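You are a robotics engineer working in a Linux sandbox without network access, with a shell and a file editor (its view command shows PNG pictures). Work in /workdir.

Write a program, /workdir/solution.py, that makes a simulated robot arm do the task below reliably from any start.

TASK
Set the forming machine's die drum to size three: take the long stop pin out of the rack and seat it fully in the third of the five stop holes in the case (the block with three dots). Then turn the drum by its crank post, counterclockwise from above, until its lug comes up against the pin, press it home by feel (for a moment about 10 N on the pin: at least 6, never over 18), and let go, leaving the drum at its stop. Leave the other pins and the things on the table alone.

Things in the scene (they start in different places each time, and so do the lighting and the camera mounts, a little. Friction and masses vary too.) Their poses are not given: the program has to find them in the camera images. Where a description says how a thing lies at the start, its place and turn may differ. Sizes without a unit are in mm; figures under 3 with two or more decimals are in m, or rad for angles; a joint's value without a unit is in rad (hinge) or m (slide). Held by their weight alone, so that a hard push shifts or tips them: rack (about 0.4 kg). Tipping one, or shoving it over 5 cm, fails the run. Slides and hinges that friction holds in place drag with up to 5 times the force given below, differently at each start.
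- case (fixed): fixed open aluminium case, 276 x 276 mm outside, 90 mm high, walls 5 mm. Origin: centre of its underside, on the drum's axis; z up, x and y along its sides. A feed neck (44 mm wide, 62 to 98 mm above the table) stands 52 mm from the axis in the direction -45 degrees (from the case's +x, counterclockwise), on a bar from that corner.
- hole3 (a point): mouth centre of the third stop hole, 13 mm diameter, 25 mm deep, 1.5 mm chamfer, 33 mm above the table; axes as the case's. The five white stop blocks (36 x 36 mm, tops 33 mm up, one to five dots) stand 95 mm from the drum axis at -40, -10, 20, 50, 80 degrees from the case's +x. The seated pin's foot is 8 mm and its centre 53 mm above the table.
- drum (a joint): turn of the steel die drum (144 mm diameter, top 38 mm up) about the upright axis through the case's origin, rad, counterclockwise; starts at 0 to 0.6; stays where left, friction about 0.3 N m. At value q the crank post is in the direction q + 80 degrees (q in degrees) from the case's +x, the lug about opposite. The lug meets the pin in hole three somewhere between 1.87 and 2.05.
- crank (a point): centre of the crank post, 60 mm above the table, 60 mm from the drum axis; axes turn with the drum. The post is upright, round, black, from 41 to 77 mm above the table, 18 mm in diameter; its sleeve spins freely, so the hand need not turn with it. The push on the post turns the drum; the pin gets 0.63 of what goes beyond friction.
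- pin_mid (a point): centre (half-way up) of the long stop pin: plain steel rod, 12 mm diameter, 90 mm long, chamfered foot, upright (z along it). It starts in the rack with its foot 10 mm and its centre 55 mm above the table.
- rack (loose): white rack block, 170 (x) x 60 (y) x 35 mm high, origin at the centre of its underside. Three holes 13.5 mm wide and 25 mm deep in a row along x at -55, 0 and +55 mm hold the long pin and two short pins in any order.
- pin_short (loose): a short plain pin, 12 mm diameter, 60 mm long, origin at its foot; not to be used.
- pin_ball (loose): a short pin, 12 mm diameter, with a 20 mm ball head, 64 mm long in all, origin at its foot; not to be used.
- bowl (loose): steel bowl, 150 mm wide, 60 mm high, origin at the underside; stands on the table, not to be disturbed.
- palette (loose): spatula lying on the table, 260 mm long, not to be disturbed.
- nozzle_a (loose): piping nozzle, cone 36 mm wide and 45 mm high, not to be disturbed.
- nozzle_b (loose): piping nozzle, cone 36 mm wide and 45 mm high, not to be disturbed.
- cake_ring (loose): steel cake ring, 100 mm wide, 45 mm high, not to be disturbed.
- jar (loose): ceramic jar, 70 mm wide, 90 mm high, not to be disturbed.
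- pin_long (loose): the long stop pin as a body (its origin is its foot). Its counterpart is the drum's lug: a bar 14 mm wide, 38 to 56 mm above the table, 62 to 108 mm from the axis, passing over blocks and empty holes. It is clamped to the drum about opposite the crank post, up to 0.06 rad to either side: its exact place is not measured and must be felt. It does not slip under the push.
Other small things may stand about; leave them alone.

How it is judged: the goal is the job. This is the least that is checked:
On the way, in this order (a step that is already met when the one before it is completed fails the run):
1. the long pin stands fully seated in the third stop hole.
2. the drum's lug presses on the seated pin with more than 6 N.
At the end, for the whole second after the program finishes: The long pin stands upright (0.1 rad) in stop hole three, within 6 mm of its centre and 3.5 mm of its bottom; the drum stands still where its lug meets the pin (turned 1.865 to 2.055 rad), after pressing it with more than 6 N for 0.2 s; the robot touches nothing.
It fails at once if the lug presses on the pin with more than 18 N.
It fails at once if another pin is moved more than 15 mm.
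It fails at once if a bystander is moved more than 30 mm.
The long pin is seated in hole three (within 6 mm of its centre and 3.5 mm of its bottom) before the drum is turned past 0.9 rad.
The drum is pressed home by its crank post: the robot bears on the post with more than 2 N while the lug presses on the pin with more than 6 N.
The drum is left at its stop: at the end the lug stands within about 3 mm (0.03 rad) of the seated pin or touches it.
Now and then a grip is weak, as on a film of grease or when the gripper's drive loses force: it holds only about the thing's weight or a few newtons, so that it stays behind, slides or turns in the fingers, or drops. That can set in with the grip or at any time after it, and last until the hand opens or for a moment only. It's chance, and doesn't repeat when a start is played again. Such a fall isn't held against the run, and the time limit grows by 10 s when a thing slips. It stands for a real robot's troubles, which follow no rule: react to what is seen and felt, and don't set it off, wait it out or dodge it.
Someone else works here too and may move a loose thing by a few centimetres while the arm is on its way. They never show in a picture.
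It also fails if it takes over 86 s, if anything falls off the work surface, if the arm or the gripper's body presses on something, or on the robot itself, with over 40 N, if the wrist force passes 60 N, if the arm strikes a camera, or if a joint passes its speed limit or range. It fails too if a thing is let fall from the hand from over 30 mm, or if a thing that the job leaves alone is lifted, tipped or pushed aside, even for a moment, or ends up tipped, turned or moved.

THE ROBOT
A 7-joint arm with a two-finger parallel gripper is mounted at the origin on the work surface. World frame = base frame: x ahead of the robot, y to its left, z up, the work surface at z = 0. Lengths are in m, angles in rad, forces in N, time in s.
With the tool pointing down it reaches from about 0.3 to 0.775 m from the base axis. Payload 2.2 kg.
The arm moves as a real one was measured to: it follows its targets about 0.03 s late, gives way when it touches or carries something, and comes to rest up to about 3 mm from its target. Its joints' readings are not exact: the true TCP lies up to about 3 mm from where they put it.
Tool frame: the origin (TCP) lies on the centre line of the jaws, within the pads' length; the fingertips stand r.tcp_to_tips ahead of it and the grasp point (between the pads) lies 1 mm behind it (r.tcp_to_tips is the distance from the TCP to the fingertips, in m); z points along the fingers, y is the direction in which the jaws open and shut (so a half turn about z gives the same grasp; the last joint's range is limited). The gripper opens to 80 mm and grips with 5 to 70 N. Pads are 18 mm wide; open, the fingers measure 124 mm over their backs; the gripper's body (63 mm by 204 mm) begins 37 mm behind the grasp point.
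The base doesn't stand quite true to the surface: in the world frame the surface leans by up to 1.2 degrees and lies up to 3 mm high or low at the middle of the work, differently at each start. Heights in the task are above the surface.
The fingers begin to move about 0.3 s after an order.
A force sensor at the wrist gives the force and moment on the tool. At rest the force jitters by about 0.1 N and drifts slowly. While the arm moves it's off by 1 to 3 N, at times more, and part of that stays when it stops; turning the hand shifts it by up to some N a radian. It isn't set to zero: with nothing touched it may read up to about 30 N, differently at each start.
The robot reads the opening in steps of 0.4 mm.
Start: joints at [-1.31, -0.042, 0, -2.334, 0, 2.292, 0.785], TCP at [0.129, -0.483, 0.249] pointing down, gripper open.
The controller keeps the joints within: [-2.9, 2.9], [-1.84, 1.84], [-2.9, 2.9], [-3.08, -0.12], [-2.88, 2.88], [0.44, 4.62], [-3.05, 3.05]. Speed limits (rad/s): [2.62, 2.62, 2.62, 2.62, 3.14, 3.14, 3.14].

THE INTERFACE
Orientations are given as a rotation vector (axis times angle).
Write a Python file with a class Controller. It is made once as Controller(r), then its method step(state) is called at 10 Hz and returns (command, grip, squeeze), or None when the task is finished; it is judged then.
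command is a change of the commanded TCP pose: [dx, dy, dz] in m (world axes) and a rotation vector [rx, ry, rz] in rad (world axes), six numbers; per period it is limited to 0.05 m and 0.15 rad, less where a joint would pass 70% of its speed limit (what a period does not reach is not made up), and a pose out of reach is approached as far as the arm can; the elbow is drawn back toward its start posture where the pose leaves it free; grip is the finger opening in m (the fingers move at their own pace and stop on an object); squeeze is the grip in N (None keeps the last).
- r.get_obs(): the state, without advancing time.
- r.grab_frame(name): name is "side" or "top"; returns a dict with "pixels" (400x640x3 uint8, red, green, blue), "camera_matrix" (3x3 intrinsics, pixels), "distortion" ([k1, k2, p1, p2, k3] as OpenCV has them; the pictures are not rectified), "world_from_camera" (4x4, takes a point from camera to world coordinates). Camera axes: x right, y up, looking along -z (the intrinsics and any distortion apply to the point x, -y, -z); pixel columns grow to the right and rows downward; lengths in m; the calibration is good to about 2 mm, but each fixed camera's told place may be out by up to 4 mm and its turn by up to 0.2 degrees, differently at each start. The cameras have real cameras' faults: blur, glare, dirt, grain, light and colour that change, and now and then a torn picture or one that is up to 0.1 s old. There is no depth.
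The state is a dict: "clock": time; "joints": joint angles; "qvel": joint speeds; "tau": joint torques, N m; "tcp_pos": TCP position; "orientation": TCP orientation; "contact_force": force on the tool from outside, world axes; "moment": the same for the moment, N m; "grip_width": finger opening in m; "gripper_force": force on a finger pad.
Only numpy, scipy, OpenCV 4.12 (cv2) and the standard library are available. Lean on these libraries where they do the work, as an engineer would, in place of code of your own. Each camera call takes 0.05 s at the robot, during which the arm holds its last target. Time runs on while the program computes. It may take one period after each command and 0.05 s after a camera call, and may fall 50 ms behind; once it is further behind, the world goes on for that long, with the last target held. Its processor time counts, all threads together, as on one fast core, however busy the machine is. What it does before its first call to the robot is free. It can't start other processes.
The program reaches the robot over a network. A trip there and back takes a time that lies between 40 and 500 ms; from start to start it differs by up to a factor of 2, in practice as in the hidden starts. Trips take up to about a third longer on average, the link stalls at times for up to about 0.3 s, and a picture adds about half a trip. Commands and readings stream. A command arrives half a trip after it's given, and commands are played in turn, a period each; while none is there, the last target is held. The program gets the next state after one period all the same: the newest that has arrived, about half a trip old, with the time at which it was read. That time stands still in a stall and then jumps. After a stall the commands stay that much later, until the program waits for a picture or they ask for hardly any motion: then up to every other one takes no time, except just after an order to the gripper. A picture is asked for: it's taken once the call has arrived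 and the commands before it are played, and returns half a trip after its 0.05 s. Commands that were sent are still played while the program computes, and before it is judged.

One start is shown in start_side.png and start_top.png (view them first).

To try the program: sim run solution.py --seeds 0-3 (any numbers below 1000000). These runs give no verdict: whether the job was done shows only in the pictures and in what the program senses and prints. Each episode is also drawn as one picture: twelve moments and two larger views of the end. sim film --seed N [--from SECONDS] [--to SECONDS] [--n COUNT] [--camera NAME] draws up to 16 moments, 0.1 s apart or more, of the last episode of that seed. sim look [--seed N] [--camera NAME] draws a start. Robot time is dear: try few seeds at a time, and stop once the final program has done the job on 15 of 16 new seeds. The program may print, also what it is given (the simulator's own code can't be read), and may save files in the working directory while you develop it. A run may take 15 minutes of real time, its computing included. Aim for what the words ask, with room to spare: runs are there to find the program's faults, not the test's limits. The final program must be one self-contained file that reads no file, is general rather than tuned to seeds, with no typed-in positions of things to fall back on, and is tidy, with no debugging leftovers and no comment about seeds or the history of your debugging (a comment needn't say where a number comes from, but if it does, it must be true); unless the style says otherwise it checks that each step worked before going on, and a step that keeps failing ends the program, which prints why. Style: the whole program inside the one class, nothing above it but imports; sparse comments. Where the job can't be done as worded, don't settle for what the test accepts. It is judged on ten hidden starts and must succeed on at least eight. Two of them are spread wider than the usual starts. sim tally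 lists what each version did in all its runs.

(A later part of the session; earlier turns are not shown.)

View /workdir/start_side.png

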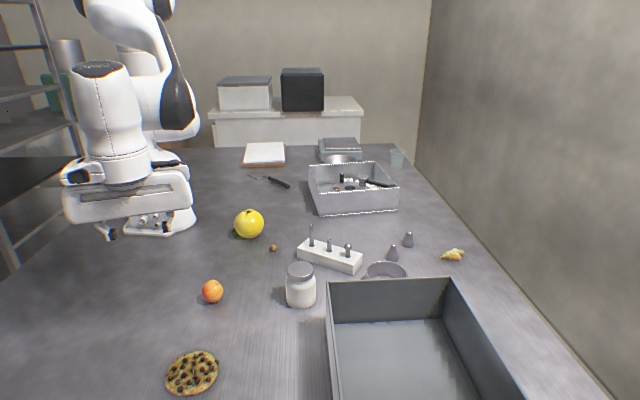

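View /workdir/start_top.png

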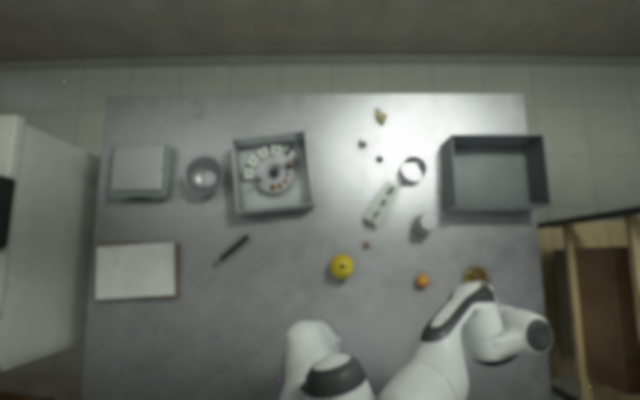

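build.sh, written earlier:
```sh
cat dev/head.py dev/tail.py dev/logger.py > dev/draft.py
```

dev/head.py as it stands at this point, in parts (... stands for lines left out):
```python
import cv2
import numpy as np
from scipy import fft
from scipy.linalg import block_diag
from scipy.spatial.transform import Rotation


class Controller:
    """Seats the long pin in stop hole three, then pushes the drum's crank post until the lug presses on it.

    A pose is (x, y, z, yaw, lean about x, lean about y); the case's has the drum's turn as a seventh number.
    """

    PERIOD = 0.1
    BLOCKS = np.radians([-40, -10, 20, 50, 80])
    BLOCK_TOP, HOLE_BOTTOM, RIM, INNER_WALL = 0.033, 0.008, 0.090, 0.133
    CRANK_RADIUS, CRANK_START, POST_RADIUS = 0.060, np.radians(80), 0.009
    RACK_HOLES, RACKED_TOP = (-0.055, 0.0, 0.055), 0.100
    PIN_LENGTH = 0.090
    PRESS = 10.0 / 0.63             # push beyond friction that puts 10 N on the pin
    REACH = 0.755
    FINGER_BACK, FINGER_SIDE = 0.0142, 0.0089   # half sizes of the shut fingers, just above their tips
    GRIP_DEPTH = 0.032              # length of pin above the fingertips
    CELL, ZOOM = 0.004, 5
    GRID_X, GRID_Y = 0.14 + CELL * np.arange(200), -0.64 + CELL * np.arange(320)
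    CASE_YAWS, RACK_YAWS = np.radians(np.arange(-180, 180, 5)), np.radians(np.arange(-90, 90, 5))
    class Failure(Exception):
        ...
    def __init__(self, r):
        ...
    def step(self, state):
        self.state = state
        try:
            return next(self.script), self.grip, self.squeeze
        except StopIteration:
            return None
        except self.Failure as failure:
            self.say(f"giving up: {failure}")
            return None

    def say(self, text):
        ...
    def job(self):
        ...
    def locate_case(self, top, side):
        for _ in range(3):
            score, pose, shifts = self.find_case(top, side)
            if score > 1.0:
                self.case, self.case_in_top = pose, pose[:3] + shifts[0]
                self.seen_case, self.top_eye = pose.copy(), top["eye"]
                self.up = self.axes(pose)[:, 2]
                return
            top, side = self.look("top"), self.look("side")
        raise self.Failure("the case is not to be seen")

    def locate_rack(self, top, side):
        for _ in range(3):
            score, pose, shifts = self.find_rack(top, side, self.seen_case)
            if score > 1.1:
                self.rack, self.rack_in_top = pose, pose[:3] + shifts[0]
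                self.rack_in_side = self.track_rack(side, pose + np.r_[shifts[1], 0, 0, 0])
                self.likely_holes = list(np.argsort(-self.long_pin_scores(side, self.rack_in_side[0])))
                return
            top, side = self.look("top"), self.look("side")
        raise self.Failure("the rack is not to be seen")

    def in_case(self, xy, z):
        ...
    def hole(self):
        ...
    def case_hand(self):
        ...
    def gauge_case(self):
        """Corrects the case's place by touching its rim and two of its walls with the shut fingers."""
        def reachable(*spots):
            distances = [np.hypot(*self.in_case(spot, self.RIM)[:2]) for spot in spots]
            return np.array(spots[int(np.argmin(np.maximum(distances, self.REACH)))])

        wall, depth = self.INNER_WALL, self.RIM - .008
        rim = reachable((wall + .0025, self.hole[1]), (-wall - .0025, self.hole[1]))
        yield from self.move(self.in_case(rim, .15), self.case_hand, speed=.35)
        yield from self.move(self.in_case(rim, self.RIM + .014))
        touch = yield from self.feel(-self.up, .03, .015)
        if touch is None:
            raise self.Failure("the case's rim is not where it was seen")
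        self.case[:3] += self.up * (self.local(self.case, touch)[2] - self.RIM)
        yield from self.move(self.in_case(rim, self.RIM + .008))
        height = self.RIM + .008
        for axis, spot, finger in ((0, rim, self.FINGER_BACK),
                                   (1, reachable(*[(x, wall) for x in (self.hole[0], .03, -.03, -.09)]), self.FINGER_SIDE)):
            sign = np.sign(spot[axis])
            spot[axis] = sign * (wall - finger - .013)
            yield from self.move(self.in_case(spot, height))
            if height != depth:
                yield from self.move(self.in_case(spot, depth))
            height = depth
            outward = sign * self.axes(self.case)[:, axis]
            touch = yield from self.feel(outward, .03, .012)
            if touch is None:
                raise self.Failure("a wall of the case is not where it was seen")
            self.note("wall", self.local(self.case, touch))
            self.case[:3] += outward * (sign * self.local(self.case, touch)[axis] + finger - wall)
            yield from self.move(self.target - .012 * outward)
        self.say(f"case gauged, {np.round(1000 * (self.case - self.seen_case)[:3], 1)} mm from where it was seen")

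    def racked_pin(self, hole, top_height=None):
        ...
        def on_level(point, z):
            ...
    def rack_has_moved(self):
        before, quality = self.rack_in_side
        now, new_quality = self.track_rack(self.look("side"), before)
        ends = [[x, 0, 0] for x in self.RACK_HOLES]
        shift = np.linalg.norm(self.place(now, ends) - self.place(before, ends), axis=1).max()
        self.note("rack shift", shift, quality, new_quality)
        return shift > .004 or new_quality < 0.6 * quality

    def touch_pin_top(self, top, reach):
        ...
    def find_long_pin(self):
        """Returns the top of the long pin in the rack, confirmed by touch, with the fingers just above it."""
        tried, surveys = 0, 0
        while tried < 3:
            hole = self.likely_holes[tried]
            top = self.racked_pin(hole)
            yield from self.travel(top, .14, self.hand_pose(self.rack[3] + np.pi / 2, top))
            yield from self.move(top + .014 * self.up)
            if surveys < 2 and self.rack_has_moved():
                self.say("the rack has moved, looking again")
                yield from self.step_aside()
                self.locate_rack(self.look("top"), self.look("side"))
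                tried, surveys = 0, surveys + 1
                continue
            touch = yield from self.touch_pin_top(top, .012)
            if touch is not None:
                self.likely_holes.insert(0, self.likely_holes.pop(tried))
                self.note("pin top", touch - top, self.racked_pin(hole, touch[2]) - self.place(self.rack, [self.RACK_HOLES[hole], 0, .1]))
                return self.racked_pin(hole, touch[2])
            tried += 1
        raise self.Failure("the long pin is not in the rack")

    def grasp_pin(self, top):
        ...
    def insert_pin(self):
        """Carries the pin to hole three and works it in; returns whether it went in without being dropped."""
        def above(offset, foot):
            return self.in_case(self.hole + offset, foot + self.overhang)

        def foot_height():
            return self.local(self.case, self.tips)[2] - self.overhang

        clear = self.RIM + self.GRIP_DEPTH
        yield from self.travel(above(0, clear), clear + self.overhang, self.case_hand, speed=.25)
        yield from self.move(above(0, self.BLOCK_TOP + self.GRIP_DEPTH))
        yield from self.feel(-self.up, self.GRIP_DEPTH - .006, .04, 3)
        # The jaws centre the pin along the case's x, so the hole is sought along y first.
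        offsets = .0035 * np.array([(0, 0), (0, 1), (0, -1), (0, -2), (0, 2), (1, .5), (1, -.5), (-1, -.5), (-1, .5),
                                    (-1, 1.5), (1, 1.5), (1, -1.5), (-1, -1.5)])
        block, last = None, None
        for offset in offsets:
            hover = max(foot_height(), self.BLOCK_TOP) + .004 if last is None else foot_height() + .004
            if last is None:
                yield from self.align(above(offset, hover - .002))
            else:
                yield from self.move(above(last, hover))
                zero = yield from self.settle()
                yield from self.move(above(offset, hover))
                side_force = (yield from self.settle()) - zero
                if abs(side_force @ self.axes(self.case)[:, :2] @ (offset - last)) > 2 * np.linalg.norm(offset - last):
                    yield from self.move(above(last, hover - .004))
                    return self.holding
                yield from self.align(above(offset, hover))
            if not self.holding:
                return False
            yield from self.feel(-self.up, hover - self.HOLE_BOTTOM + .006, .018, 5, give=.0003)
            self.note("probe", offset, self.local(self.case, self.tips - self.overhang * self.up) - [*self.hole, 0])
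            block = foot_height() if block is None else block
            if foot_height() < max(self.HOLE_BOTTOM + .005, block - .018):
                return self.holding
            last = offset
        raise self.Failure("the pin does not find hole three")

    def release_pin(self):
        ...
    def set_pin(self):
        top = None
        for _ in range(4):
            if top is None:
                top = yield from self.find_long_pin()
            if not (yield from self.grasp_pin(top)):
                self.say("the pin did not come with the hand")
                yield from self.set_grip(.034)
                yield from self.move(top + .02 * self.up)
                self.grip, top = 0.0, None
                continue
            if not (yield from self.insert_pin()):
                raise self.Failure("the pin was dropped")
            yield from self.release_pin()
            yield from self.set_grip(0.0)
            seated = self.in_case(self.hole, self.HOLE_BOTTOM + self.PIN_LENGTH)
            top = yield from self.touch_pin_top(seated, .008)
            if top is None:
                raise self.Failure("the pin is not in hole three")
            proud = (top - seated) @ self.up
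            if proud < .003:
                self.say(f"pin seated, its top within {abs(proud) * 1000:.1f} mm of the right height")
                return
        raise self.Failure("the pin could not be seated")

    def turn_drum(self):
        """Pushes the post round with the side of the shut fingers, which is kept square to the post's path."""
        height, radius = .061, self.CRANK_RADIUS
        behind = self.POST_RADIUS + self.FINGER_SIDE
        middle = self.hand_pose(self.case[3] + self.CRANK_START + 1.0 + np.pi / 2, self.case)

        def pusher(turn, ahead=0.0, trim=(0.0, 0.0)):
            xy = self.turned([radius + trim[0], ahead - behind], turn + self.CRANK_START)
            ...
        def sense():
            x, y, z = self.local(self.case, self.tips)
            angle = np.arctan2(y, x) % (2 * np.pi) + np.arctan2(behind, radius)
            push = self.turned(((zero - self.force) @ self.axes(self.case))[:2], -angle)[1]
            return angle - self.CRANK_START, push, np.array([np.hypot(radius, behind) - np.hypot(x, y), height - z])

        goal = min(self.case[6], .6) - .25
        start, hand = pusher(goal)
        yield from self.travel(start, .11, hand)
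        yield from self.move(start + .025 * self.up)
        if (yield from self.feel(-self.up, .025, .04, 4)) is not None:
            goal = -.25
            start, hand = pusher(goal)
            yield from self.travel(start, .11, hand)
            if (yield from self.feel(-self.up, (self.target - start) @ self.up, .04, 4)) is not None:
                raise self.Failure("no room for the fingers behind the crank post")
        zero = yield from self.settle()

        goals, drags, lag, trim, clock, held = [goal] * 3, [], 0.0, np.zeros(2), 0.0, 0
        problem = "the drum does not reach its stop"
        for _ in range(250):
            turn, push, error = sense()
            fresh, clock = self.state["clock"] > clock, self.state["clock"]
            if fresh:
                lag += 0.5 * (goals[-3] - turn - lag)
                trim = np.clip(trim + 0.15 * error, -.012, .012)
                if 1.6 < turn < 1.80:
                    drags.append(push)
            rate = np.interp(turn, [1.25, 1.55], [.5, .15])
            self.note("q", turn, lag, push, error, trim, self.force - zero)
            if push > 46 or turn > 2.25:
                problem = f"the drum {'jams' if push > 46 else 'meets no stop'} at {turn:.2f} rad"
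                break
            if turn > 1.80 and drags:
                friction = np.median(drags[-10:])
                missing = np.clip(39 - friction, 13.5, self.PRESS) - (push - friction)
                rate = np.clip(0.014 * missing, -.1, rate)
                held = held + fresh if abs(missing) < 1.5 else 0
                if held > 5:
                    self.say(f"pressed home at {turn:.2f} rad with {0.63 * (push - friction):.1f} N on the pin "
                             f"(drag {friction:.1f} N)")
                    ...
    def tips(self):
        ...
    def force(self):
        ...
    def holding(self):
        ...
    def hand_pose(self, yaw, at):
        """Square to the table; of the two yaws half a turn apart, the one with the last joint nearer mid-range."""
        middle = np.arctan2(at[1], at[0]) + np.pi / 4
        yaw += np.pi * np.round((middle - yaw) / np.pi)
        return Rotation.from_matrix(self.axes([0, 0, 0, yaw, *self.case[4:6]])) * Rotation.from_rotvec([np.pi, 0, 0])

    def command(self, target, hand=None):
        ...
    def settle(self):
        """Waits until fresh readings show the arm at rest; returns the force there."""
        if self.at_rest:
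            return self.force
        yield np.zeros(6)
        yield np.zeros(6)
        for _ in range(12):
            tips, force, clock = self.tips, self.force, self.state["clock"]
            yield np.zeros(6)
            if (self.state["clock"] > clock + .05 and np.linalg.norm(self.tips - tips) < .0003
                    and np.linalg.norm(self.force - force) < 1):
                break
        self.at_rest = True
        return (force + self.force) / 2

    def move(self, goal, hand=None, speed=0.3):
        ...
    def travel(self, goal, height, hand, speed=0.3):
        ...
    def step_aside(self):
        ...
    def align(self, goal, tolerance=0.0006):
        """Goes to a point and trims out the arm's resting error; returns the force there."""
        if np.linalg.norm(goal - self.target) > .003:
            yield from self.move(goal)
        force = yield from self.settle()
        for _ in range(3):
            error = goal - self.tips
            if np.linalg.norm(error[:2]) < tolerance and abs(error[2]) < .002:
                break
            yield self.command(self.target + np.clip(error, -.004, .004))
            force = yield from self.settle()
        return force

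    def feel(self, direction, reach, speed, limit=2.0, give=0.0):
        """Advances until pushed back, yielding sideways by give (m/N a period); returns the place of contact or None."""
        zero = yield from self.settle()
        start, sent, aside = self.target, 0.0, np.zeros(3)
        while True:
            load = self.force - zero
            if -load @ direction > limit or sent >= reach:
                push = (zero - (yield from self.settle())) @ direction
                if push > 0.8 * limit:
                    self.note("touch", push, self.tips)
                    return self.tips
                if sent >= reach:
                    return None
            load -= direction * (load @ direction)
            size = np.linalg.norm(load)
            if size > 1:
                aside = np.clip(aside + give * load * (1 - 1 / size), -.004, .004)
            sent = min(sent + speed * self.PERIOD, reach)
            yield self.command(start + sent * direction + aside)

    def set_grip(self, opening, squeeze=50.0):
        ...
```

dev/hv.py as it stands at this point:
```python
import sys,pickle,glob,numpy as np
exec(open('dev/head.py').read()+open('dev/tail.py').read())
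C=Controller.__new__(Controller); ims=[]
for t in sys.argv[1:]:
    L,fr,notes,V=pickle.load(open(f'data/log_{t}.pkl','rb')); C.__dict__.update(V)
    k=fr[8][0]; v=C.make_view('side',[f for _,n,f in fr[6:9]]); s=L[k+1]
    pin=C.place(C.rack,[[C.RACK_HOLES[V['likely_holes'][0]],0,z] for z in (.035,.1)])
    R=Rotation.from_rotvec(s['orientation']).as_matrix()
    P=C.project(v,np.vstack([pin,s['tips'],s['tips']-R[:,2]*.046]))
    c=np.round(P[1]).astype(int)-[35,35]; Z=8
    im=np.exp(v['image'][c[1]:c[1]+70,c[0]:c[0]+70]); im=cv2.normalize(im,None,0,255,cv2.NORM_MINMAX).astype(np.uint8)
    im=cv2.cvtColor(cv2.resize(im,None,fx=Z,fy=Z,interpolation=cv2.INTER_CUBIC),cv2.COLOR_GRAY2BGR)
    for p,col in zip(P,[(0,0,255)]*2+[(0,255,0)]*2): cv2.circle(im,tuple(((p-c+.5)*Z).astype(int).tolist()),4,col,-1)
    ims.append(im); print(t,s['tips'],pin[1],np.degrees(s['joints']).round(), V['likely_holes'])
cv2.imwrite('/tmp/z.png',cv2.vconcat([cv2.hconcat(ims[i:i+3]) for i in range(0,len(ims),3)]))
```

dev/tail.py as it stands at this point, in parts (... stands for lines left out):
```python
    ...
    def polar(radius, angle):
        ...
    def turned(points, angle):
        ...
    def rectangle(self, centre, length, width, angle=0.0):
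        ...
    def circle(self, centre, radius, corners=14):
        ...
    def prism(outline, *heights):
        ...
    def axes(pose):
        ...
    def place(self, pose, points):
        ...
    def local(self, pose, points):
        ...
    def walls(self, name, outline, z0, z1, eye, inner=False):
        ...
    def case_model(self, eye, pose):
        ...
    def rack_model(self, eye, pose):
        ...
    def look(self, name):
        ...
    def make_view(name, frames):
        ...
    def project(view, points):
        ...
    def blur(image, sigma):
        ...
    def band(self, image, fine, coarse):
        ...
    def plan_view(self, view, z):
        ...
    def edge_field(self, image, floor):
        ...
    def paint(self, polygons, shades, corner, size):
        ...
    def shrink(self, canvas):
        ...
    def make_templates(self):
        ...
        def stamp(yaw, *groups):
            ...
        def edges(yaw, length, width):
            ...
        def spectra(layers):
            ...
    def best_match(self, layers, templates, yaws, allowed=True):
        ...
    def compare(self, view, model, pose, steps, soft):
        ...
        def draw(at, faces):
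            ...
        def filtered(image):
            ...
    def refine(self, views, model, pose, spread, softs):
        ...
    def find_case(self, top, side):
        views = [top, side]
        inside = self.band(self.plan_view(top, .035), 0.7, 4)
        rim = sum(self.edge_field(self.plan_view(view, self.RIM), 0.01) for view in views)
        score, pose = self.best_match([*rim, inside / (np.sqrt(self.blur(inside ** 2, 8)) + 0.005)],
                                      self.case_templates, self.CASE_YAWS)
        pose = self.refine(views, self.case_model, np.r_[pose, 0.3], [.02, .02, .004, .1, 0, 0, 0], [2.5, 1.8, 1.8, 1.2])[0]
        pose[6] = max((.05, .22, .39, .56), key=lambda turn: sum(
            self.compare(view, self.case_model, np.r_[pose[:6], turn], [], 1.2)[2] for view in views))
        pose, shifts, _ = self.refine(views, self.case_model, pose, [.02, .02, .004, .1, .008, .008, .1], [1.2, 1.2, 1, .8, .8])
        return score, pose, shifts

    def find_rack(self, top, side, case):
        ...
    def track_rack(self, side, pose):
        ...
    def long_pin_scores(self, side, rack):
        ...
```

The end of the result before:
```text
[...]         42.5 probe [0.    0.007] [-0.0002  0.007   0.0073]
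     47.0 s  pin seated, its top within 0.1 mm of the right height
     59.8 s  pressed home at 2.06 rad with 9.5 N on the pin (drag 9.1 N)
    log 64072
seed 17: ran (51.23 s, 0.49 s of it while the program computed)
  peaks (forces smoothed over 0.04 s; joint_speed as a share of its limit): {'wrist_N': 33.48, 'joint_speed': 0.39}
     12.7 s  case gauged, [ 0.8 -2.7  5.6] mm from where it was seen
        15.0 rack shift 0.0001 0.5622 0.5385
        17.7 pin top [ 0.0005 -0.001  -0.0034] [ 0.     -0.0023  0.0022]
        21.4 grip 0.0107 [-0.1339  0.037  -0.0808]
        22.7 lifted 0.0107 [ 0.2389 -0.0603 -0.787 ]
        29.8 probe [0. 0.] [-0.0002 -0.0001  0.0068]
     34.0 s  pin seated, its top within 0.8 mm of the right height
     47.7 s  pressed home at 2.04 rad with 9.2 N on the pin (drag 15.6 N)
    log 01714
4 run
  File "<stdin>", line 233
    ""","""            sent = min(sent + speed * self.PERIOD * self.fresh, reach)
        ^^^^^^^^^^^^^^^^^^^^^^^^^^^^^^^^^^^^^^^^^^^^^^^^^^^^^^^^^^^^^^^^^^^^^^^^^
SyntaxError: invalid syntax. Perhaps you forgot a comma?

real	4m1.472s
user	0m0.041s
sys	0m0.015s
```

```bash
cd /workdir; cat > dev/head.py <<'EOF'
import cv2
import numpy as np
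from scipy import fft
from scipy.linalg import block_diag
from scipy.spatial.transform import Rotation


class Controller:
    """Seats the long pin in stop hole three, then pushes the drum's crank post until the lug presses on it.

    The cameras give places to within a centimetre; the fingers feel for the rest.
    A pose is (x, y, z, yaw, lean about x, lean about y); the case's has the drum's turn as a seventh number.
    """

    PERIOD = 0.1
    BLOCKS = np.radians([-40, -10, 20, 50, 80])
    BLOCK_TOP, HOLE_BOTTOM, RIM, INNER_WALL = 0.033, 0.008, 0.090, 0.133
    CRANK_RADIUS, CRANK_START, POST_RADIUS = 0.060, np.radians(80), 0.009
    RACK_HOLES, RACKED_TOP = (-0.055, 0.0, 0.055), 0.100
    PIN_LENGTH, PIN_RADIUS = 0.090, 0.006
    PRESS = 10.0 / 0.63                         # push beyond friction that puts 10 N on the pin
    FINGER_BACK, FINGER_SIDE = 0.0142, 0.0089   # half sizes of the shut fingers, just above their tips
    GRIP_DEPTH = 0.032                          # length of pin above the fingertips
    REACH = 0.755
    CELL, ZOOM = 0.004, 5
    GRID_X, GRID_Y = 0.14 + CELL * np.arange(200), -0.64 + CELL * np.arange(320)
    CASE_YAWS, RACK_YAWS = np.radians(np.arange(-180, 180, 5)), np.radians(np.arange(-90, 90, 5))

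    class Failure(Exception):
        pass

    class Dropped(Exception):
        pass

    def __init__(self, r):
        cv2.setNumThreads(1)
        self.make_templates()
        self.r = r
        self.hole = self.polar(.095, self.BLOCKS[2])
        self.grip, self.squeeze = 0.08, 50.0
        self.carrying = self.at_rest = False
        self.clock = -1.0
        self.script = self.job()

    def step(self, state):
        self.fresh, self.clock, self.state = state["clock"] > self.clock + 0.02, state["clock"], state
        try:
            if self.carrying and not self.holding:
                self.carrying = False
                return self.script.throw(self.Dropped()), self.grip, self.squeeze
            return next(self.script), self.grip, self.squeeze
        except StopIteration:
            return None
        except self.Failure as failure:
            self.say(f"giving up: {failure}")
            return None

    def say(self, text):
        print(f"{self.clock:5.1f} s  {text}")

    # The job

    def job(self):
        self.target = self.home = self.tips
        self.hand = Rotation.from_rotvec(self.state["orientation"])
        top, side = self.look("top"), self.look("side")
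        self.locate_case(top, side)
        self.locate_rack(top, side)
        self.grip = 0.0
        yield from self.gauge_case()
        yield from self.set_pin()
        yield from self.turn_drum()

    def locate_case(self, top, side):
        for _ in range(3):
            score, pose = self.find_case(top, side)
            if score > 1.0:
                self.case, self.seen_case, self.up = pose, pose.copy(), self.axes(pose)[:, 2]
                self.case_hand = self.hand_pose(pose[3] + np.pi / 2, pose)
                return
            top, side = self.look("top"), self.look("side")
        raise self.Failure("the case is not to be seen")

    def locate_rack(self, top, side):
        for _ in range(3):
            score, pose, shifts = self.find_rack(top, side, self.seen_case)
            if score > 1.1:
                self.rack = pose
                self.rack_in_side = self.track_rack(side, pose + np.r_[shifts[1], 0, 0, 0])
                self.likely_holes = list(np.argsort(-self.long_pin_scores(side, self.rack_in_side[0])))
                return
            top, side = self.look("top"), self.look("side")
        raise self.Failure("the rack is not to be seen")

    def in_case(self, xy, z):
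        return self.place(self.case, [*xy, z])

    def gauge_case(self):
        """Corrects the case's place by touching its rim and two of its walls with the shut fingers."""
        def reachable(spots):
            distances = [np.hypot(*self.in_case(spot, self.RIM)[:2]) for spot in spots]
            return np.array(spots[np.argmin(np.maximum(distances, self.REACH))])

        wall = self.INNER_WALL
        x_spot = reachable([(x, self.hole[1]) for x in (wall + .0025, -wall - .0025)])
        y_spot = reachable([(x, wall) for x in (self.hole[0], .03, -.03, -.09)])
        yield from self.move(self.in_case(x_spot, .15), self.case_hand, speed=.35)
        yield from self.move(self.in_case(x_spot, self.RIM + .015))
        touch = yield from self.feel(-self.up, .032, .015)
        if touch is None:
            raise self.Failure("the case's rim is not where it was seen")
        self.case[:3] += self.up * (self.local(self.case, touch)[2] - self.RIM)
        yield from self.move(self.in_case(x_spot, self.RIM + .008))
        for axis, spot, finger in ((0, x_spot, self.FINGER_BACK), (1, y_spot, self.FINGER_SIDE)):
            sign = np.sign(spot[axis])
            outward = sign * self.axes(self.case)[:, axis]
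            spot[axis] = sign * (wall - finger - .014)
            if axis == 0:
                yield from self.move(self.in_case(spot, self.RIM + .008))
            yield from self.move(self.in_case(spot, self.RIM - .008))
            touch = yield from self.feel(outward, .032, .012)
            if touch is None:
                raise self.Failure("a wall of the case is not where it was seen")
            self.case[:3] += outward * (sign * self.local(self.case, touch)[axis] + finger - wall)
            yield from self.move(self.target - .012 * outward)
        self.say(f"case gauged, {np.round(1000 * (self.case - self.seen_case)[:3], 1)} mm from where it was seen")

    def rack_has_moved(self):
        before, quality = self.rack_in_side
        now, new_quality = self.track_rack(self.look("side"), before)
        holes = [[x, 0, 0] for x in self.RACK_HOLES]
        shift = np.linalg.norm(self.place(now, holes) - self.place(before, holes), axis=1).max()
        self.note("rack shift", shift, quality, new_quality)
        return shift > .005 or new_quality < 0.6 * quality

    def straddle_pin(self, top):
        """From shut fingers above an upright pin, feels for it across and along the jaws.

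        Returns the place of its top, with the pin between the open fingers, or None if no pin stands that high.
        """
        across, along = self.hand.apply(np.eye(3)[:2])
        across *= np.sign(across @ (self.case[:3] - top))
        level, margin, opening = top - .012 * self.up, .014, .036
        beside = self.FINGER_SIDE + self.PIN_RADIUS
        for direction in (across, -across):
            start = level - (beside + margin) * direction + .024 * self.up
            yield from self.move(start)
            if (yield from self.brush(-self.up, .024, .04)) is None:
                break
            yield from self.move(start)
        else:
            return None
        touch = yield from self.brush(direction, 2 * margin, .012)
        if touch is None:
            return None
        level = level + direction * ((touch - level) @ direction + beside)
        yield from self.set_grip(opening)
        if (yield from self.brush(direction, (level - self.target) @ direction, .04)) is not None:
            return None
        touch = yield from self.brush(along, opening - 2 * self.PIN_RADIUS, .012)
        if touch is None:
            return None
        level = level + along * ((touch - level) @ along - opening / 2 + self.PIN_RADIUS)
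        self.note("pin felt at", level + .012 * self.up - top)
        return level + .012 * self.up

    def find_pin_in_rack(self):
        tried, surveys = 0, 0
        while tried < len(self.likely_holes):
            hole = self.likely_holes[tried]
            # Part of the cameras' error at the case is also their error here.
            top = self.place(self.rack, [self.RACK_HOLES[hole], 0, self.RACKED_TOP])
            top += 0.6 * (self.case - self.seen_case)[:3]
            yield from self.travel(top, .135, self.hand_pose(self.rack[3] + np.pi / 2, top), shut=True)
            yield from self.move(top + .014 * self.up)
            if not (surveys < 2 and self.rack_has_moved()):
                yield from self.set_grip(0.0)
                felt = yield from self.straddle_pin(top)
                if felt is not None:
                    self.likely_holes = [hole]
                    return felt
                if not (surveys < 2 and self.rack_has_moved()):
                    tried += 1
                    continue
            self.say("the rack has moved, looking again")
            yield from self.travel(self.home, .2, self.hand_pose(0, self.home))
            self.locate_rack(self.look("top"), self.look("side"))
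            tried, surveys = 0, surveys + 1
        raise self.Failure("the long pin is not in the rack")

    def grasp_pin(self, top):
        """Grips the straddled pin and draws it most of the way out of its hole; returns whether it is held."""
        self.grip = .026
        yield from self.move(top - .012 * self.up)
        blocked = yield from self.feel(-self.up, self.GRIP_DEPTH - .012, .04, 4)
        depth = self.GRIP_DEPTH if blocked is None else (top - blocked) @ self.up - .003
        if depth < .016:
            return False
        for tries_left in (2, 1, 0):
            zero = yield from self.align(top - depth * self.up)
            yield from self.set_grip(0.0, 70.0)
            self.note("grip", self.state["grip_width"], self.force - zero)
            if not self.holding:
                return False
            self.overhang = self.PIN_LENGTH - (top - self.tips) @ self.up
            grasp = self.target
            stuck = (yield from self.feel(self.up, .018, .03, 5)) is not None
            weak = self.state["gripper_force"] < self.squeeze / 2
            self.note("lifted", self.state["grip_width"], self.force - zero, self.state["gripper_force"])
            if not (stuck or (weak and tries_left)):
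                return self.holding
            self.say("the pin sticks, gripping again" if stuck else "the grip is weak, gripping again")
            yield from self.feel(-self.up, (self.target - grasp) @ self.up, .03, 5)
            yield from self.set_grip(.026)
        return False

    def insert_pin(self):
        """Carries the pin to hole three and works it in, allowing for its having slid down in the fingers."""
        def above(offset, foot):
            return self.in_case(self.hole + offset, foot + self.overhang)

        def foot_height():
            return self.local(self.case, self.tips)[2] - self.overhang

        clear = self.RIM + self.GRIP_DEPTH
        yield from self.travel(above(0, clear), clear + self.overhang, self.case_hand)
        yield from self.move(above(0, self.BLOCK_TOP + self.GRIP_DEPTH + .003))
        touch = yield from self.feel(-self.up, self.GRIP_DEPTH - .004, .04, 3)
        hover = foot_height() + (0 if touch is None else .004)
        # A pin turns in the fingers across the jaws, which is along the case's y, so the search starts that way.
        offsets = .0035 * np.array([(0, 0), (0, 1), (0, -1), (0, -2), (0, 2), (1, .5), (1, -.5), (-1, -.5), (-1, .5),
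                                    (0, 3), (0, -3)])
        first_stop = last = None
        for offset in offsets:
            if last is not None:
                hover = foot_height() + .004
                yield from self.move(above(last, hover))
                zero = yield from self.settle()
                way = self.axes(self.case)[:, :2] @ (offset - last) / np.linalg.norm(offset - last)
                yield from self.move(above(last, hover) + .0035 * way)
                if (zero - (yield from self.settle())) @ way > 2:   # held sideways, so it is in the hole
                    yield from self.move(above(last, hover - .004))
                    return
            yield from self.align(above(offset, hover))
            yield from self.feel(-self.up, hover - self.HOLE_BOTTOM + .004, .02, 5, give=.0003)
            self.note("probe", offset, self.local(self.case, self.tips - self.overhang * self.up) - [*self.hole, 0])
            first_stop = foot_height() if first_stop is None else first_stop
            if foot_height() < max(self.HOLE_BOTTOM + .007, first_stop - .018):
                return
            last = offset
        raise self.Failure("the pin does not find hole three")

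    def press_pin_top(self):
        """Brings the shut fingers down over hole three; returns how far the pin stands proud of its seat, or None."""
        seated = self.in_case(self.hole, self.HOLE_BOTTOM + self.PIN_LENGTH)
        yield from self.move(self.target + self.up * ((seated - self.target) @ self.up + .032))
        self.grip = 0.0
        yield from self.move(seated + .032 * self.up)
        yield from self.set_grip(0.0)
        touch = yield from self.brush(-self.up, .026, .035)
        touch = yield from self.feel(-self.up, .014, .015, 3)
        return None if touch is None else (touch - seated) @ self.up

    def set_pin(self):
        top = None
        for _ in range(4):
            if top is None:
                top = yield from self.find_pin_in_rack()
            held, top = (yield from self.grasp_pin(top)), None
            if not held:
                self.say("the pin did not come with the hand")
                yield from self.set_grip(.026)
                continue
            try:
                self.carrying = True
                yield from self.insert_pin()
                self.carrying, self.grip = False, .028
                yield self.command(self.tips)
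                yield from self.set_grip(.028)
            except self.Dropped:
                self.say("the pin slipped out of the fingers")
                if np.linalg.norm(self.local(self.case, self.tips)[:2] - self.hole) > .02:
                    continue
            proud = yield from self.press_pin_top()
            if proud is None:
                raise self.Failure("the pin has fallen over in the case, where the hand cannot stand it up")
            if proud < .003:
                self.say(f"pin seated, its top within {abs(proud) * 1000:.1f} mm of the right height")
                return
            self.say(f"the pin stands {proud * 1000:.0f} mm proud, taking it again")
            yield from self.move(self.target + .016 * self.up)
            top = yield from self.straddle_pin(self.in_case(self.hole, self.HOLE_BOTTOM + self.PIN_LENGTH + proud))
            if top is None:
                raise self.Failure("the pin is lost at hole three")
        raise self.Failure("the pin could not be seated")

    def turn_drum(self):
        """Pushes the post round with the side of the shut fingers, which is kept square to the post's path."""
        height, radius = .061, self.CRANK_RADIUS
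        behind = self.POST_RADIUS + self.FINGER_SIDE
        halfway = self.hand_pose(self.case[3] + self.CRANK_START + 1.0 + np.pi / 2, self.case)

        def pusher(turn, ahead=0.0, trim=(0.0, 0.0)):
            xy = self.turned([radius + trim[0], ahead - behind], turn + self.CRANK_START)
            return self.in_case(xy, height + trim[1]), Rotation.from_rotvec((turn - 1.0) * self.up) * halfway

        def sense():
            x, y, z = self.local(self.case, self.tips)
            angle = np.arctan2(y, x) % (2 * np.pi) + np.arctan2(behind, radius)
            push = self.turned(((zero - self.force) @ self.axes(self.case))[:2], -angle)[1]
            return angle - self.CRANK_START, push, np.array([np.hypot(radius, behind) - np.hypot(x, y), height - z])

        for goal in (np.clip(self.case[6], 0, .6) - .25, -.25):
            start, hand = pusher(goal)
            yield from self.travel(start, .11, hand)
            yield from self.move(start + .025 * self.up)
            if (yield from self.feel(-self.up, .025, .04, 4)) is None:
                break
        else:
            raise self.Failure("no room for the fingers behind the crank post")
        zero = yield from self.settle()

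        goals, drags, lag, trim, held = [goal] * 3, [], 0.0, np.zeros(2), 0
        problem = "the drum does not reach its stop"
        for _ in range(250):
            turn, push, error = sense()
            if self.fresh:
                lag += 0.5 * (goals[-3] - turn - lag)
                trim = np.clip(trim + 0.15 * error, -.012, .012)
                if 1.55 < turn < 1.80:
                    drags.append(push)
            rate = np.interp(turn, [1.25, 1.55], [.5, .15])
            self.note("q", turn, lag, push, error, trim, self.force - zero)
            if push > 46 or turn > 2.25:
                problem = f"the drum {'jams' if push > 46 else 'meets no stop'} at {turn:.2f} rad"
                break
            if turn > 1.80 and drags:
                friction = np.median(drags[-10:])
                missing = np.clip(39 - friction, 13.5, self.PRESS) - (push - friction)
                rate = np.clip(0.014 * missing, -.1, rate)
                held = held + self.fresh if abs(missing) < 1.5 else 0
                if held > 5:
                    self.say(f"pressed home at {turn:.2f} rad with {0.63 * (push - friction):.1f} N on the pin "
                             f"(drag {friction:.1f} N)")
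                    problem = None
                    break
            goals.append(goals[-1] + (rate * self.PERIOD if self.fresh or turn < 1.0 else 0))
            yield self.command(*pusher(goals[-1] - lag, radius * lag, trim))
        yield from self.move(pusher(sense()[0], -.008)[0], speed=.05)
        yield from self.move(self.target + .08 * self.up)
        yield from self.settle()
        if problem:
            raise self.Failure(problem)

    # Motion. Places are those of the fingertips; the hand points down.

    @property
    def tips(self):
        return self.state["tcp_pos"] + Rotation.from_rotvec(self.state["orientation"]).apply([0, 0, self.r.tcp_to_tips])

    @property
    def force(self):
        return np.array(self.state["contact_force"])

    @property
    def holding(self):
        return .008 < self.state["grip_width"] < .016

    def hand_pose(self, yaw, at):
        """Square to the table; of the two yaws half a turn apart, the one with the last joint nearer mid-range."""
        middle = np.arctan2(at[1], at[0]) + np.pi / 4
        yaw += np.pi * np.round((middle - yaw) / np.pi)
        return Rotation.from_matrix(self.axes([0, 0, 0, yaw, *self.case[4:6]])) * Rotation.from_rotvec([np.pi, 0, 0])

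    def command(self, target, hand=None):
        hand = self.hand if hand is None else hand
        before, after = (p - h.apply([0, 0, self.r.tcp_to_tips]) for p, h in ((self.target, self.hand), (target, hand)))
        turn = (hand * self.hand.inv()).as_rotvec()
        self.target, self.hand, self.at_rest = np.array(target), hand, False
        return np.r_[after - before, turn]

    def settle(self):
        """Waits until fresh readings show the arm at rest; returns the force there."""
        if self.at_rest:
            return self.force
        yield np.zeros(6)
        yield np.zeros(6)
        for _ in range(12):
            tips, force = self.tips, self.force
            yield np.zeros(6)
            if self.fresh and np.linalg.norm(self.tips - tips) < .0003 and np.linalg.norm(self.force - force) < 1:
                break
        self.at_rest = True
        return (force + self.force) / 2

    def move(self, goal, hand=None, speed=0.3):
        start, first = self.target, self.hand
        turn = np.zeros(3) if hand is None else (hand * first.inv()).as_rotvec()
        # The hand turns the way round that keeps the last joint in its range.
        swing = np.arctan2(goal[1], goal[0]) - np.arctan2(start[1], start[0])
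        if abs(turn[2]) > 1 and abs(self.state["joints"][6] + swing - turn[2]) > 2.8:
            turn *= 1 - 2 * np.pi / np.linalg.norm(turn)
        distance, angle = np.linalg.norm(goal - start), np.linalg.norm(turn)
        acceleration = 0.5 if self.carrying else 0.8
        cruise = max(distance / speed, angle / 1.3, np.sqrt(distance / acceleration), 0.01)
        ramp = max(distance / cruise / acceleration, angle / cruise / 4, 0.01)
        pace = np.convolve(*(np.ones(int(np.ceil(t / self.PERIOD))) for t in (cruise, ramp)))
        for share in np.cumsum(pace) / pace.sum():
            yield self.command(start + share * (goal - start), Rotation.from_rotvec(share * turn) * first)

    def travel(self, goal, height, hand, shut=False):
        """Rises to at least a height above the table and crosses to that height over the goal."""
        yield from self.move(self.target + self.up * max(height - self.local(self.case, self.target)[2], 0))
        if shut:
            self.grip = 0.0
        yield from self.move(self.in_case(self.local(self.case, goal)[:2], height), hand)

    def align(self, goal):
        """Goes to a point and trims out the arm's resting error; returns the force there."""
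        if np.linalg.norm(goal - self.target) > .003:
            yield from self.move(goal)
        force = yield from self.settle()
        for _ in range(3):
            error = goal - self.tips
            if np.linalg.norm(error[:2]) < .0006 and abs(error[2]) < .002:
                break
            yield self.command(self.target + np.clip(error, -.004, .004))
            force = yield from self.settle()
        return force

    def feel(self, direction, reach, speed, limit=2.0, give=0.0):
        """Advances until pushed back, yielding sideways by give (m/N a period); returns the place of contact or None."""
        zero = yield from self.settle()
        start, sent, aside = self.target, 0.0, np.zeros(3)
        while True:
            load = self.force - zero
            if -load @ direction > limit or sent >= reach:
                if (zero - (yield from self.settle())) @ direction > 0.8 * limit:
                    return self.tips
                if sent >= reach:
                    return None
            load -= direction * (load @ direction)
            size = np.linalg.norm(load)
            if size > 1:
                aside = np.clip(aside + give * load * (1 - 1 / size), -.004, .004)
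            sent = min(sent + speed * self.PERIOD * self.fresh, reach)
            yield self.command(start + sent * direction + aside)

    def brush(self, direction, reach, speed):
        """Advances until a finger feels the lightest touch, then draws back; returns the place of touch or None."""
        start, sent, free, waited = self.target, 0.0, self.tips, 0
        while waited < 3:
            if self.state["gripper_force"] > .005:
                touch = (free + self.tips) / 2
                self.note("touch", touch, self.tips - free, self.state["gripper_force"])
                yield self.command(self.target + direction * ((touch - self.target) @ direction - .003))
                return touch
            free, waited = self.tips, waited + (sent >= reach and self.fresh)
            sent = min(sent + speed * self.PERIOD * self.fresh, reach)
            yield self.command(start + sent * direction)
        return None

    def set_grip(self, opening, squeeze=50.0):
        """Waits until the fingers have reached the opening or come to rest on the pin."""
        self.grip, self.squeeze = opening, squeeze
        for k in range(25):
            width = self.state["grip_width"]
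            if abs(width - opening) < .002:
                return
            yield np.zeros(6)
            if k > 5 and self.fresh and self.holding and opening < width and abs(self.state["grip_width"] - width) < .0003:
                return

EOF
sed -i 's/^        touch = yield from self.brush(-self.up, .026, .035)/        yield from self.brush(-self.up, .026, .035)/' dev/head.py
python3 - <<'E'
t=open('dev/tail.py').read()
a="""        pose, shifts, _ = self.refine(views, self.case_model, pose, [.02, .02, .004, .1, .008, .008, .1], [1.2, 1.2, 1, .8, .8])
        return score, pose, shifts
"""
assert a in t
t=t.replace(a,"""        spread = [.02, .02, .004, .1, .008, .008, .1]
        return score, self.refine(views, self.case_model, pose, spread, [1.2, 1.2, 1, .8, .8])[0]
""")
open('dev/tail.py','w').write(t)
E
sh dev/build.sh && python3 -m py_compile dev/draft.py && grep -c straddle dev/draft.py && time sim run dev/draft.py --seeds 12,15 | grep -v -e drawn -e printed
```

```text
4
seed 12: ran (54.65 s, 0.54 s of it while the program computed)
  peaks (forces smoothed over 0.04 s; joint_speed as a share of its limit): {'wrist_N': 25.49, 'joint_speed': 0.42}
     14.0 s  case gauged, [ 2.6  1.1 -1.8] mm from where it was seen
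        16.7 rack shift 0.0001 0.3513 0.3542
        22.9 pin felt at [ 0.0055 -0.0099  0.0002]
        25.5 grip 0.0107 [-0.6426  0.5123  0.7664]
        26.5 lifted 0.0107 [ 0.1231 -0.1079 -1.1028] 69.8712
        34.3 probe [0. 0.] [0.0006 0.001  0.0058]
     38.7 s  pin seated, its top within 0.3 mm of the right height
     51.7 s  pressed home at 2.01 rad with 9.6 N on the pin (drag 8.8 N)
    log 89551
seed 15: ran (52.74 s, 0.48 s of it while the program computed)
  peaks (forces smoothed over 0.04 s; joint_speed as a share of its limit): {'wrist_N': 24.16, 'joint_speed': 0.41}
     13.9 s  case gauged, [ 0.4  2.1 -0.7] mm from where it was seen
        16.3 rack shift 0.0004 0.518 0.5023
        22.4 pin felt at [ 0.0044 -0.0036 -0.0001]
        25.0 grip 0.0107 [ 0.0403  0.0182 -0.0488]
        26.0 lifted 0.0107 [-0.2429  0.0823 -1.5282] 69.9999
        33.0 probe [0. 0.] [0.0009 0.0012 0.0061]
     37.5 s  pin seated, its top within 1.0 mm of the right height
     49.8 s  pressed home at 2.05 rad with 9.5 N on the pin (drag 5.8 N)
    log 04407
2 run

real	3m58.267s
user	0m0.046s
sys	0m0.037s
```

```bash
cd /workdir; sed -i 's/self.brush(direction, 2 \* margin, .012)/self.brush(direction, 2 * margin + .004, .012)/' dev/head.py && sh dev/build.sh && python3 -m py_compile dev/draft.py && time sim run dev/draft.py --seeds 20-27 | grep -v -e drawn -e printed
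```

```text
seed 20: ran (55.68 s, 0.4 s of it while the program computed)
  peaks (forces smoothed over 0.04 s; joint_speed as a share of its limit): {'wrist_N': 26.41, 'joint_speed': 0.41}
     13.9 s  case gauged, [-0.1  5.5  3.7] mm from where it was seen
        16.9 rack shift 0.0006 0.3132 0.3617
        23.2 pin felt at [0.0023 0.0005 0.    ]
        25.8 grip 0.0107 [-0.4402  0.0544  0.3733]
        26.8 lifted 0.0107 [ 0.0053 -0.0154 -0.7978] 69.8094
        34.9 probe [0. 0.] [ 0.001  -0.0002  0.0084]
     39.4 s  pin seated, its top within 0.4 mm of the right height
     52.7 s  pressed home at 2.04 rad with 9.8 N on the pin (drag 7.1 N)
    log 12020
seed 21: ran (70.16 s, 0.69 s of it while the program computed)
  peaks (forces smoothed over 0.04 s; joint_speed as a share of its limit): {'wrist_N': 31.7, 'joint_speed': 0.4}
     13.2 s  case gauged, [ 1.4  0.5 -0.9] mm from where it was seen
        15.6 rack shift 0.0014 0.5516 0.2747
     15.6 s  the rack has moved, looking again
        22.7 rack shift 0.0017 0.5515 0.2792
     22.7 s  the rack has moved, looking again
        35.6 pin felt at [ 0.0037  0.0013 -0.0001]
        38.3 grip 0.0107 [-1.3823 -0.1482  0.8236]
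        39.3 lifted 0.0118 [0.3178 0.2556 0.156 ] 2.7175
     39.3 s  the grip is weak, gripping again
        41.6 grip 0.0107 [-0.1793 -0.0974  0.2916]
        42.6 lifted 0.0107 [-0.2893 -0.258  -1.2231] 69.9945
        49.7 probe [0. 0.] [-0.0002  0.0001  0.0072]
     53.8 s  pin seated, its top within 0.1 mm of the right height
     67.2 s  pressed home at 2.00 rad with 9.4 N on the pin (drag 16.0 N)
    log 96701
seed 22: ran (54.25 s, 0.47 s of it while the program computed)
  peaks (forces smoothed over 0.04 s; joint_speed as a share of its limit): {'wrist_N': 12.86, 'joint_speed': 0.58}
     15.6 s  case gauged, [ 3.3 12.4 -7.2] mm from where it was seen
        18.0 rack shift 0.0001 0.4153 0.4422
        24.2 pin felt at [ 0.0017 -0.0012 -0.    ]
        26.8 grip 0.0107 [-0.6133 -0.3436  1.1454]
        27.8 lifted 0.0107 [-0.0372  0.0302 -1.0992] 69.8882
        35.1 probe [0. 0.] [-0.0002  0.0007  0.0049]
     39.4 s  pin seated, its top within 2.8 mm of the right height
     52.8 s  giving up: the drum meets no stop at 2.25 rad
    log 97824
seed 23: ran (54.33 s, 0.46 s of it while the program computed)
  peaks (forces smoothed over 0.04 s; joint_speed as a share of its limit): {'wrist_N': 33.25, 'joint_speed': 0.43}
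     13.8 s  case gauged, [2.  7.6 1.2] mm from where it was seen
        16.8 rack shift 0.0004 0.5047 0.4325
        23.0 pin felt at [ 0.0043 -0.0016 -0.    ]
        25.6 grip 0.0107 [-0.027   0.2244  0.0593]
        26.6 lifted 0.0107 [ 0.4157 -0.3415 -1.0496] 69.9539
        34.3 probe [0. 0.] [ 0.0001 -0.0002  0.0083]
     38.5 s  pin seated, its top within 0.8 mm of the right height
     50.8 s  pressed home at 1.99 rad with 9.9 N on the pin (drag 14.5 N)
    log 24528
seed 24: ran (53.2 s, 0.47 s of it while the program computed)
  peaks (forces smoothed over 0.04 s; joint_speed as a share of its limit): {'wrist_N': 34.06, 'joint_speed': 0.42}
     12.4 s  case gauged, [ 2.1 -1.   9. ] mm from where it was seen
        15.1 rack shift 0.0005 0.4424 0.4843
        21.1 pin felt at [ 0.0029 -0.0011 -0.    ]
        24.0 grip 0.0107 [ 0.1173 -0.1415  0.033 ]
        25.0 lifted 0.0107 [-0.0686  0.1094 -0.8307] 69.9863
        32.8 probe [0. 0.] [0.0004 0.0004 0.0048]
     37.2 s  pin seated, its top within 0.7 mm of the right height
     50.0 s  pressed home at 2.03 rad with 9.6 N on the pin (drag 16.7 N)
    log 88493
seed 25: ran (54.97 s, 0.47 s of it while the program computed)
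  peaks (forces smoothed over 0.04 s; joint_speed as a share of its limit): {'wrist_N': 28.66, 'joint_speed': 0.39}
     13.6 s  case gauged, [ 2.9  3.5 -3.6] mm from where it was seen
        16.8 rack shift 0.0009 0.512 0.4956
        22.3 pin felt at [ 0.0013 -0.0072  0.    ]
        24.9 grip 0.0107 [ 0.2017  0.128  -0.1934]
        25.9 lifted 0.0107 [ 0.3489 -0.4208 -0.8899] 69.7437
        33.9 probe [0. 0.] [ 0.0007 -0.0004  0.0074]
     38.5 s  pin seated, its top within 0.4 mm of the right height
     51.8 s  pressed home at 2.04 rad with 9.4 N on the pin (drag 14.2 N)
    log 39405
seed 26: ran (56.61 s, 0.31 s of it while the program computed)
  peaks (forces smoothed over 0.04 s; joint_speed as a share of its limit): {'wrist_N': 34.25, 'joint_speed': 0.47}
     13.5 s  case gauged, [ 1.4  3.8 -3.7] mm from where it was seen
        16.2 rack shift 0.0016 0.5593 0.4443
        22.5 pin felt at [0.0022 0.0034 0.    ]
        25.1 grip 0.0107 [ 0.1519 -0.0578  0.1253]
        26.1 lifted 0.0107 [ 0.1923  0.0107 -1.095 ] 70.0007
        32.9 probe [0. 0.] [-0.0003  0.0002  0.029 ]
        36.5 probe [0.     0.0035] [-0.0003  0.0031  0.0049]
     40.8 s  pin seated, its top within 0.1 mm of the right height
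     53.3 s  pressed home at 2.01 rad with 9.6 N on the pin (drag 14.5 N)
    log 60192
seed 27: ran (55.57 s, 0.37 s of it while the program computed)
  peaks (forces smoothed over 0.04 s; joint_speed as a share of its limit): {'wrist_N': 39.96, 'joint_speed': 0.48}
     13.9 s  case gauged, [0.8 4.3 2.1] mm from where it was seen
        16.8 rack shift 0.0002 0.4166 0.4083
        23.5 pin felt at [ 0.0026  0.0024 -0.    ]
        26.3 grip 0.0107 [-0.0483 -0.212  -0.4079]
        27.4 lifted 0.0107 [ 0.0269 -0.4866 -1.0202] 69.9847
        35.3 probe [0. 0.] [0.0012 0.0017 0.0138]
     40.0 s  pin seated, its top within 0.6 mm of the right height
     52.4 s  pressed home at 1.98 rad with 9.6 N on the pin (drag 17.0 N)
    log 37142
8 run

real	9m1.683s
user	0m0.058s
sys	0m0.008s
```

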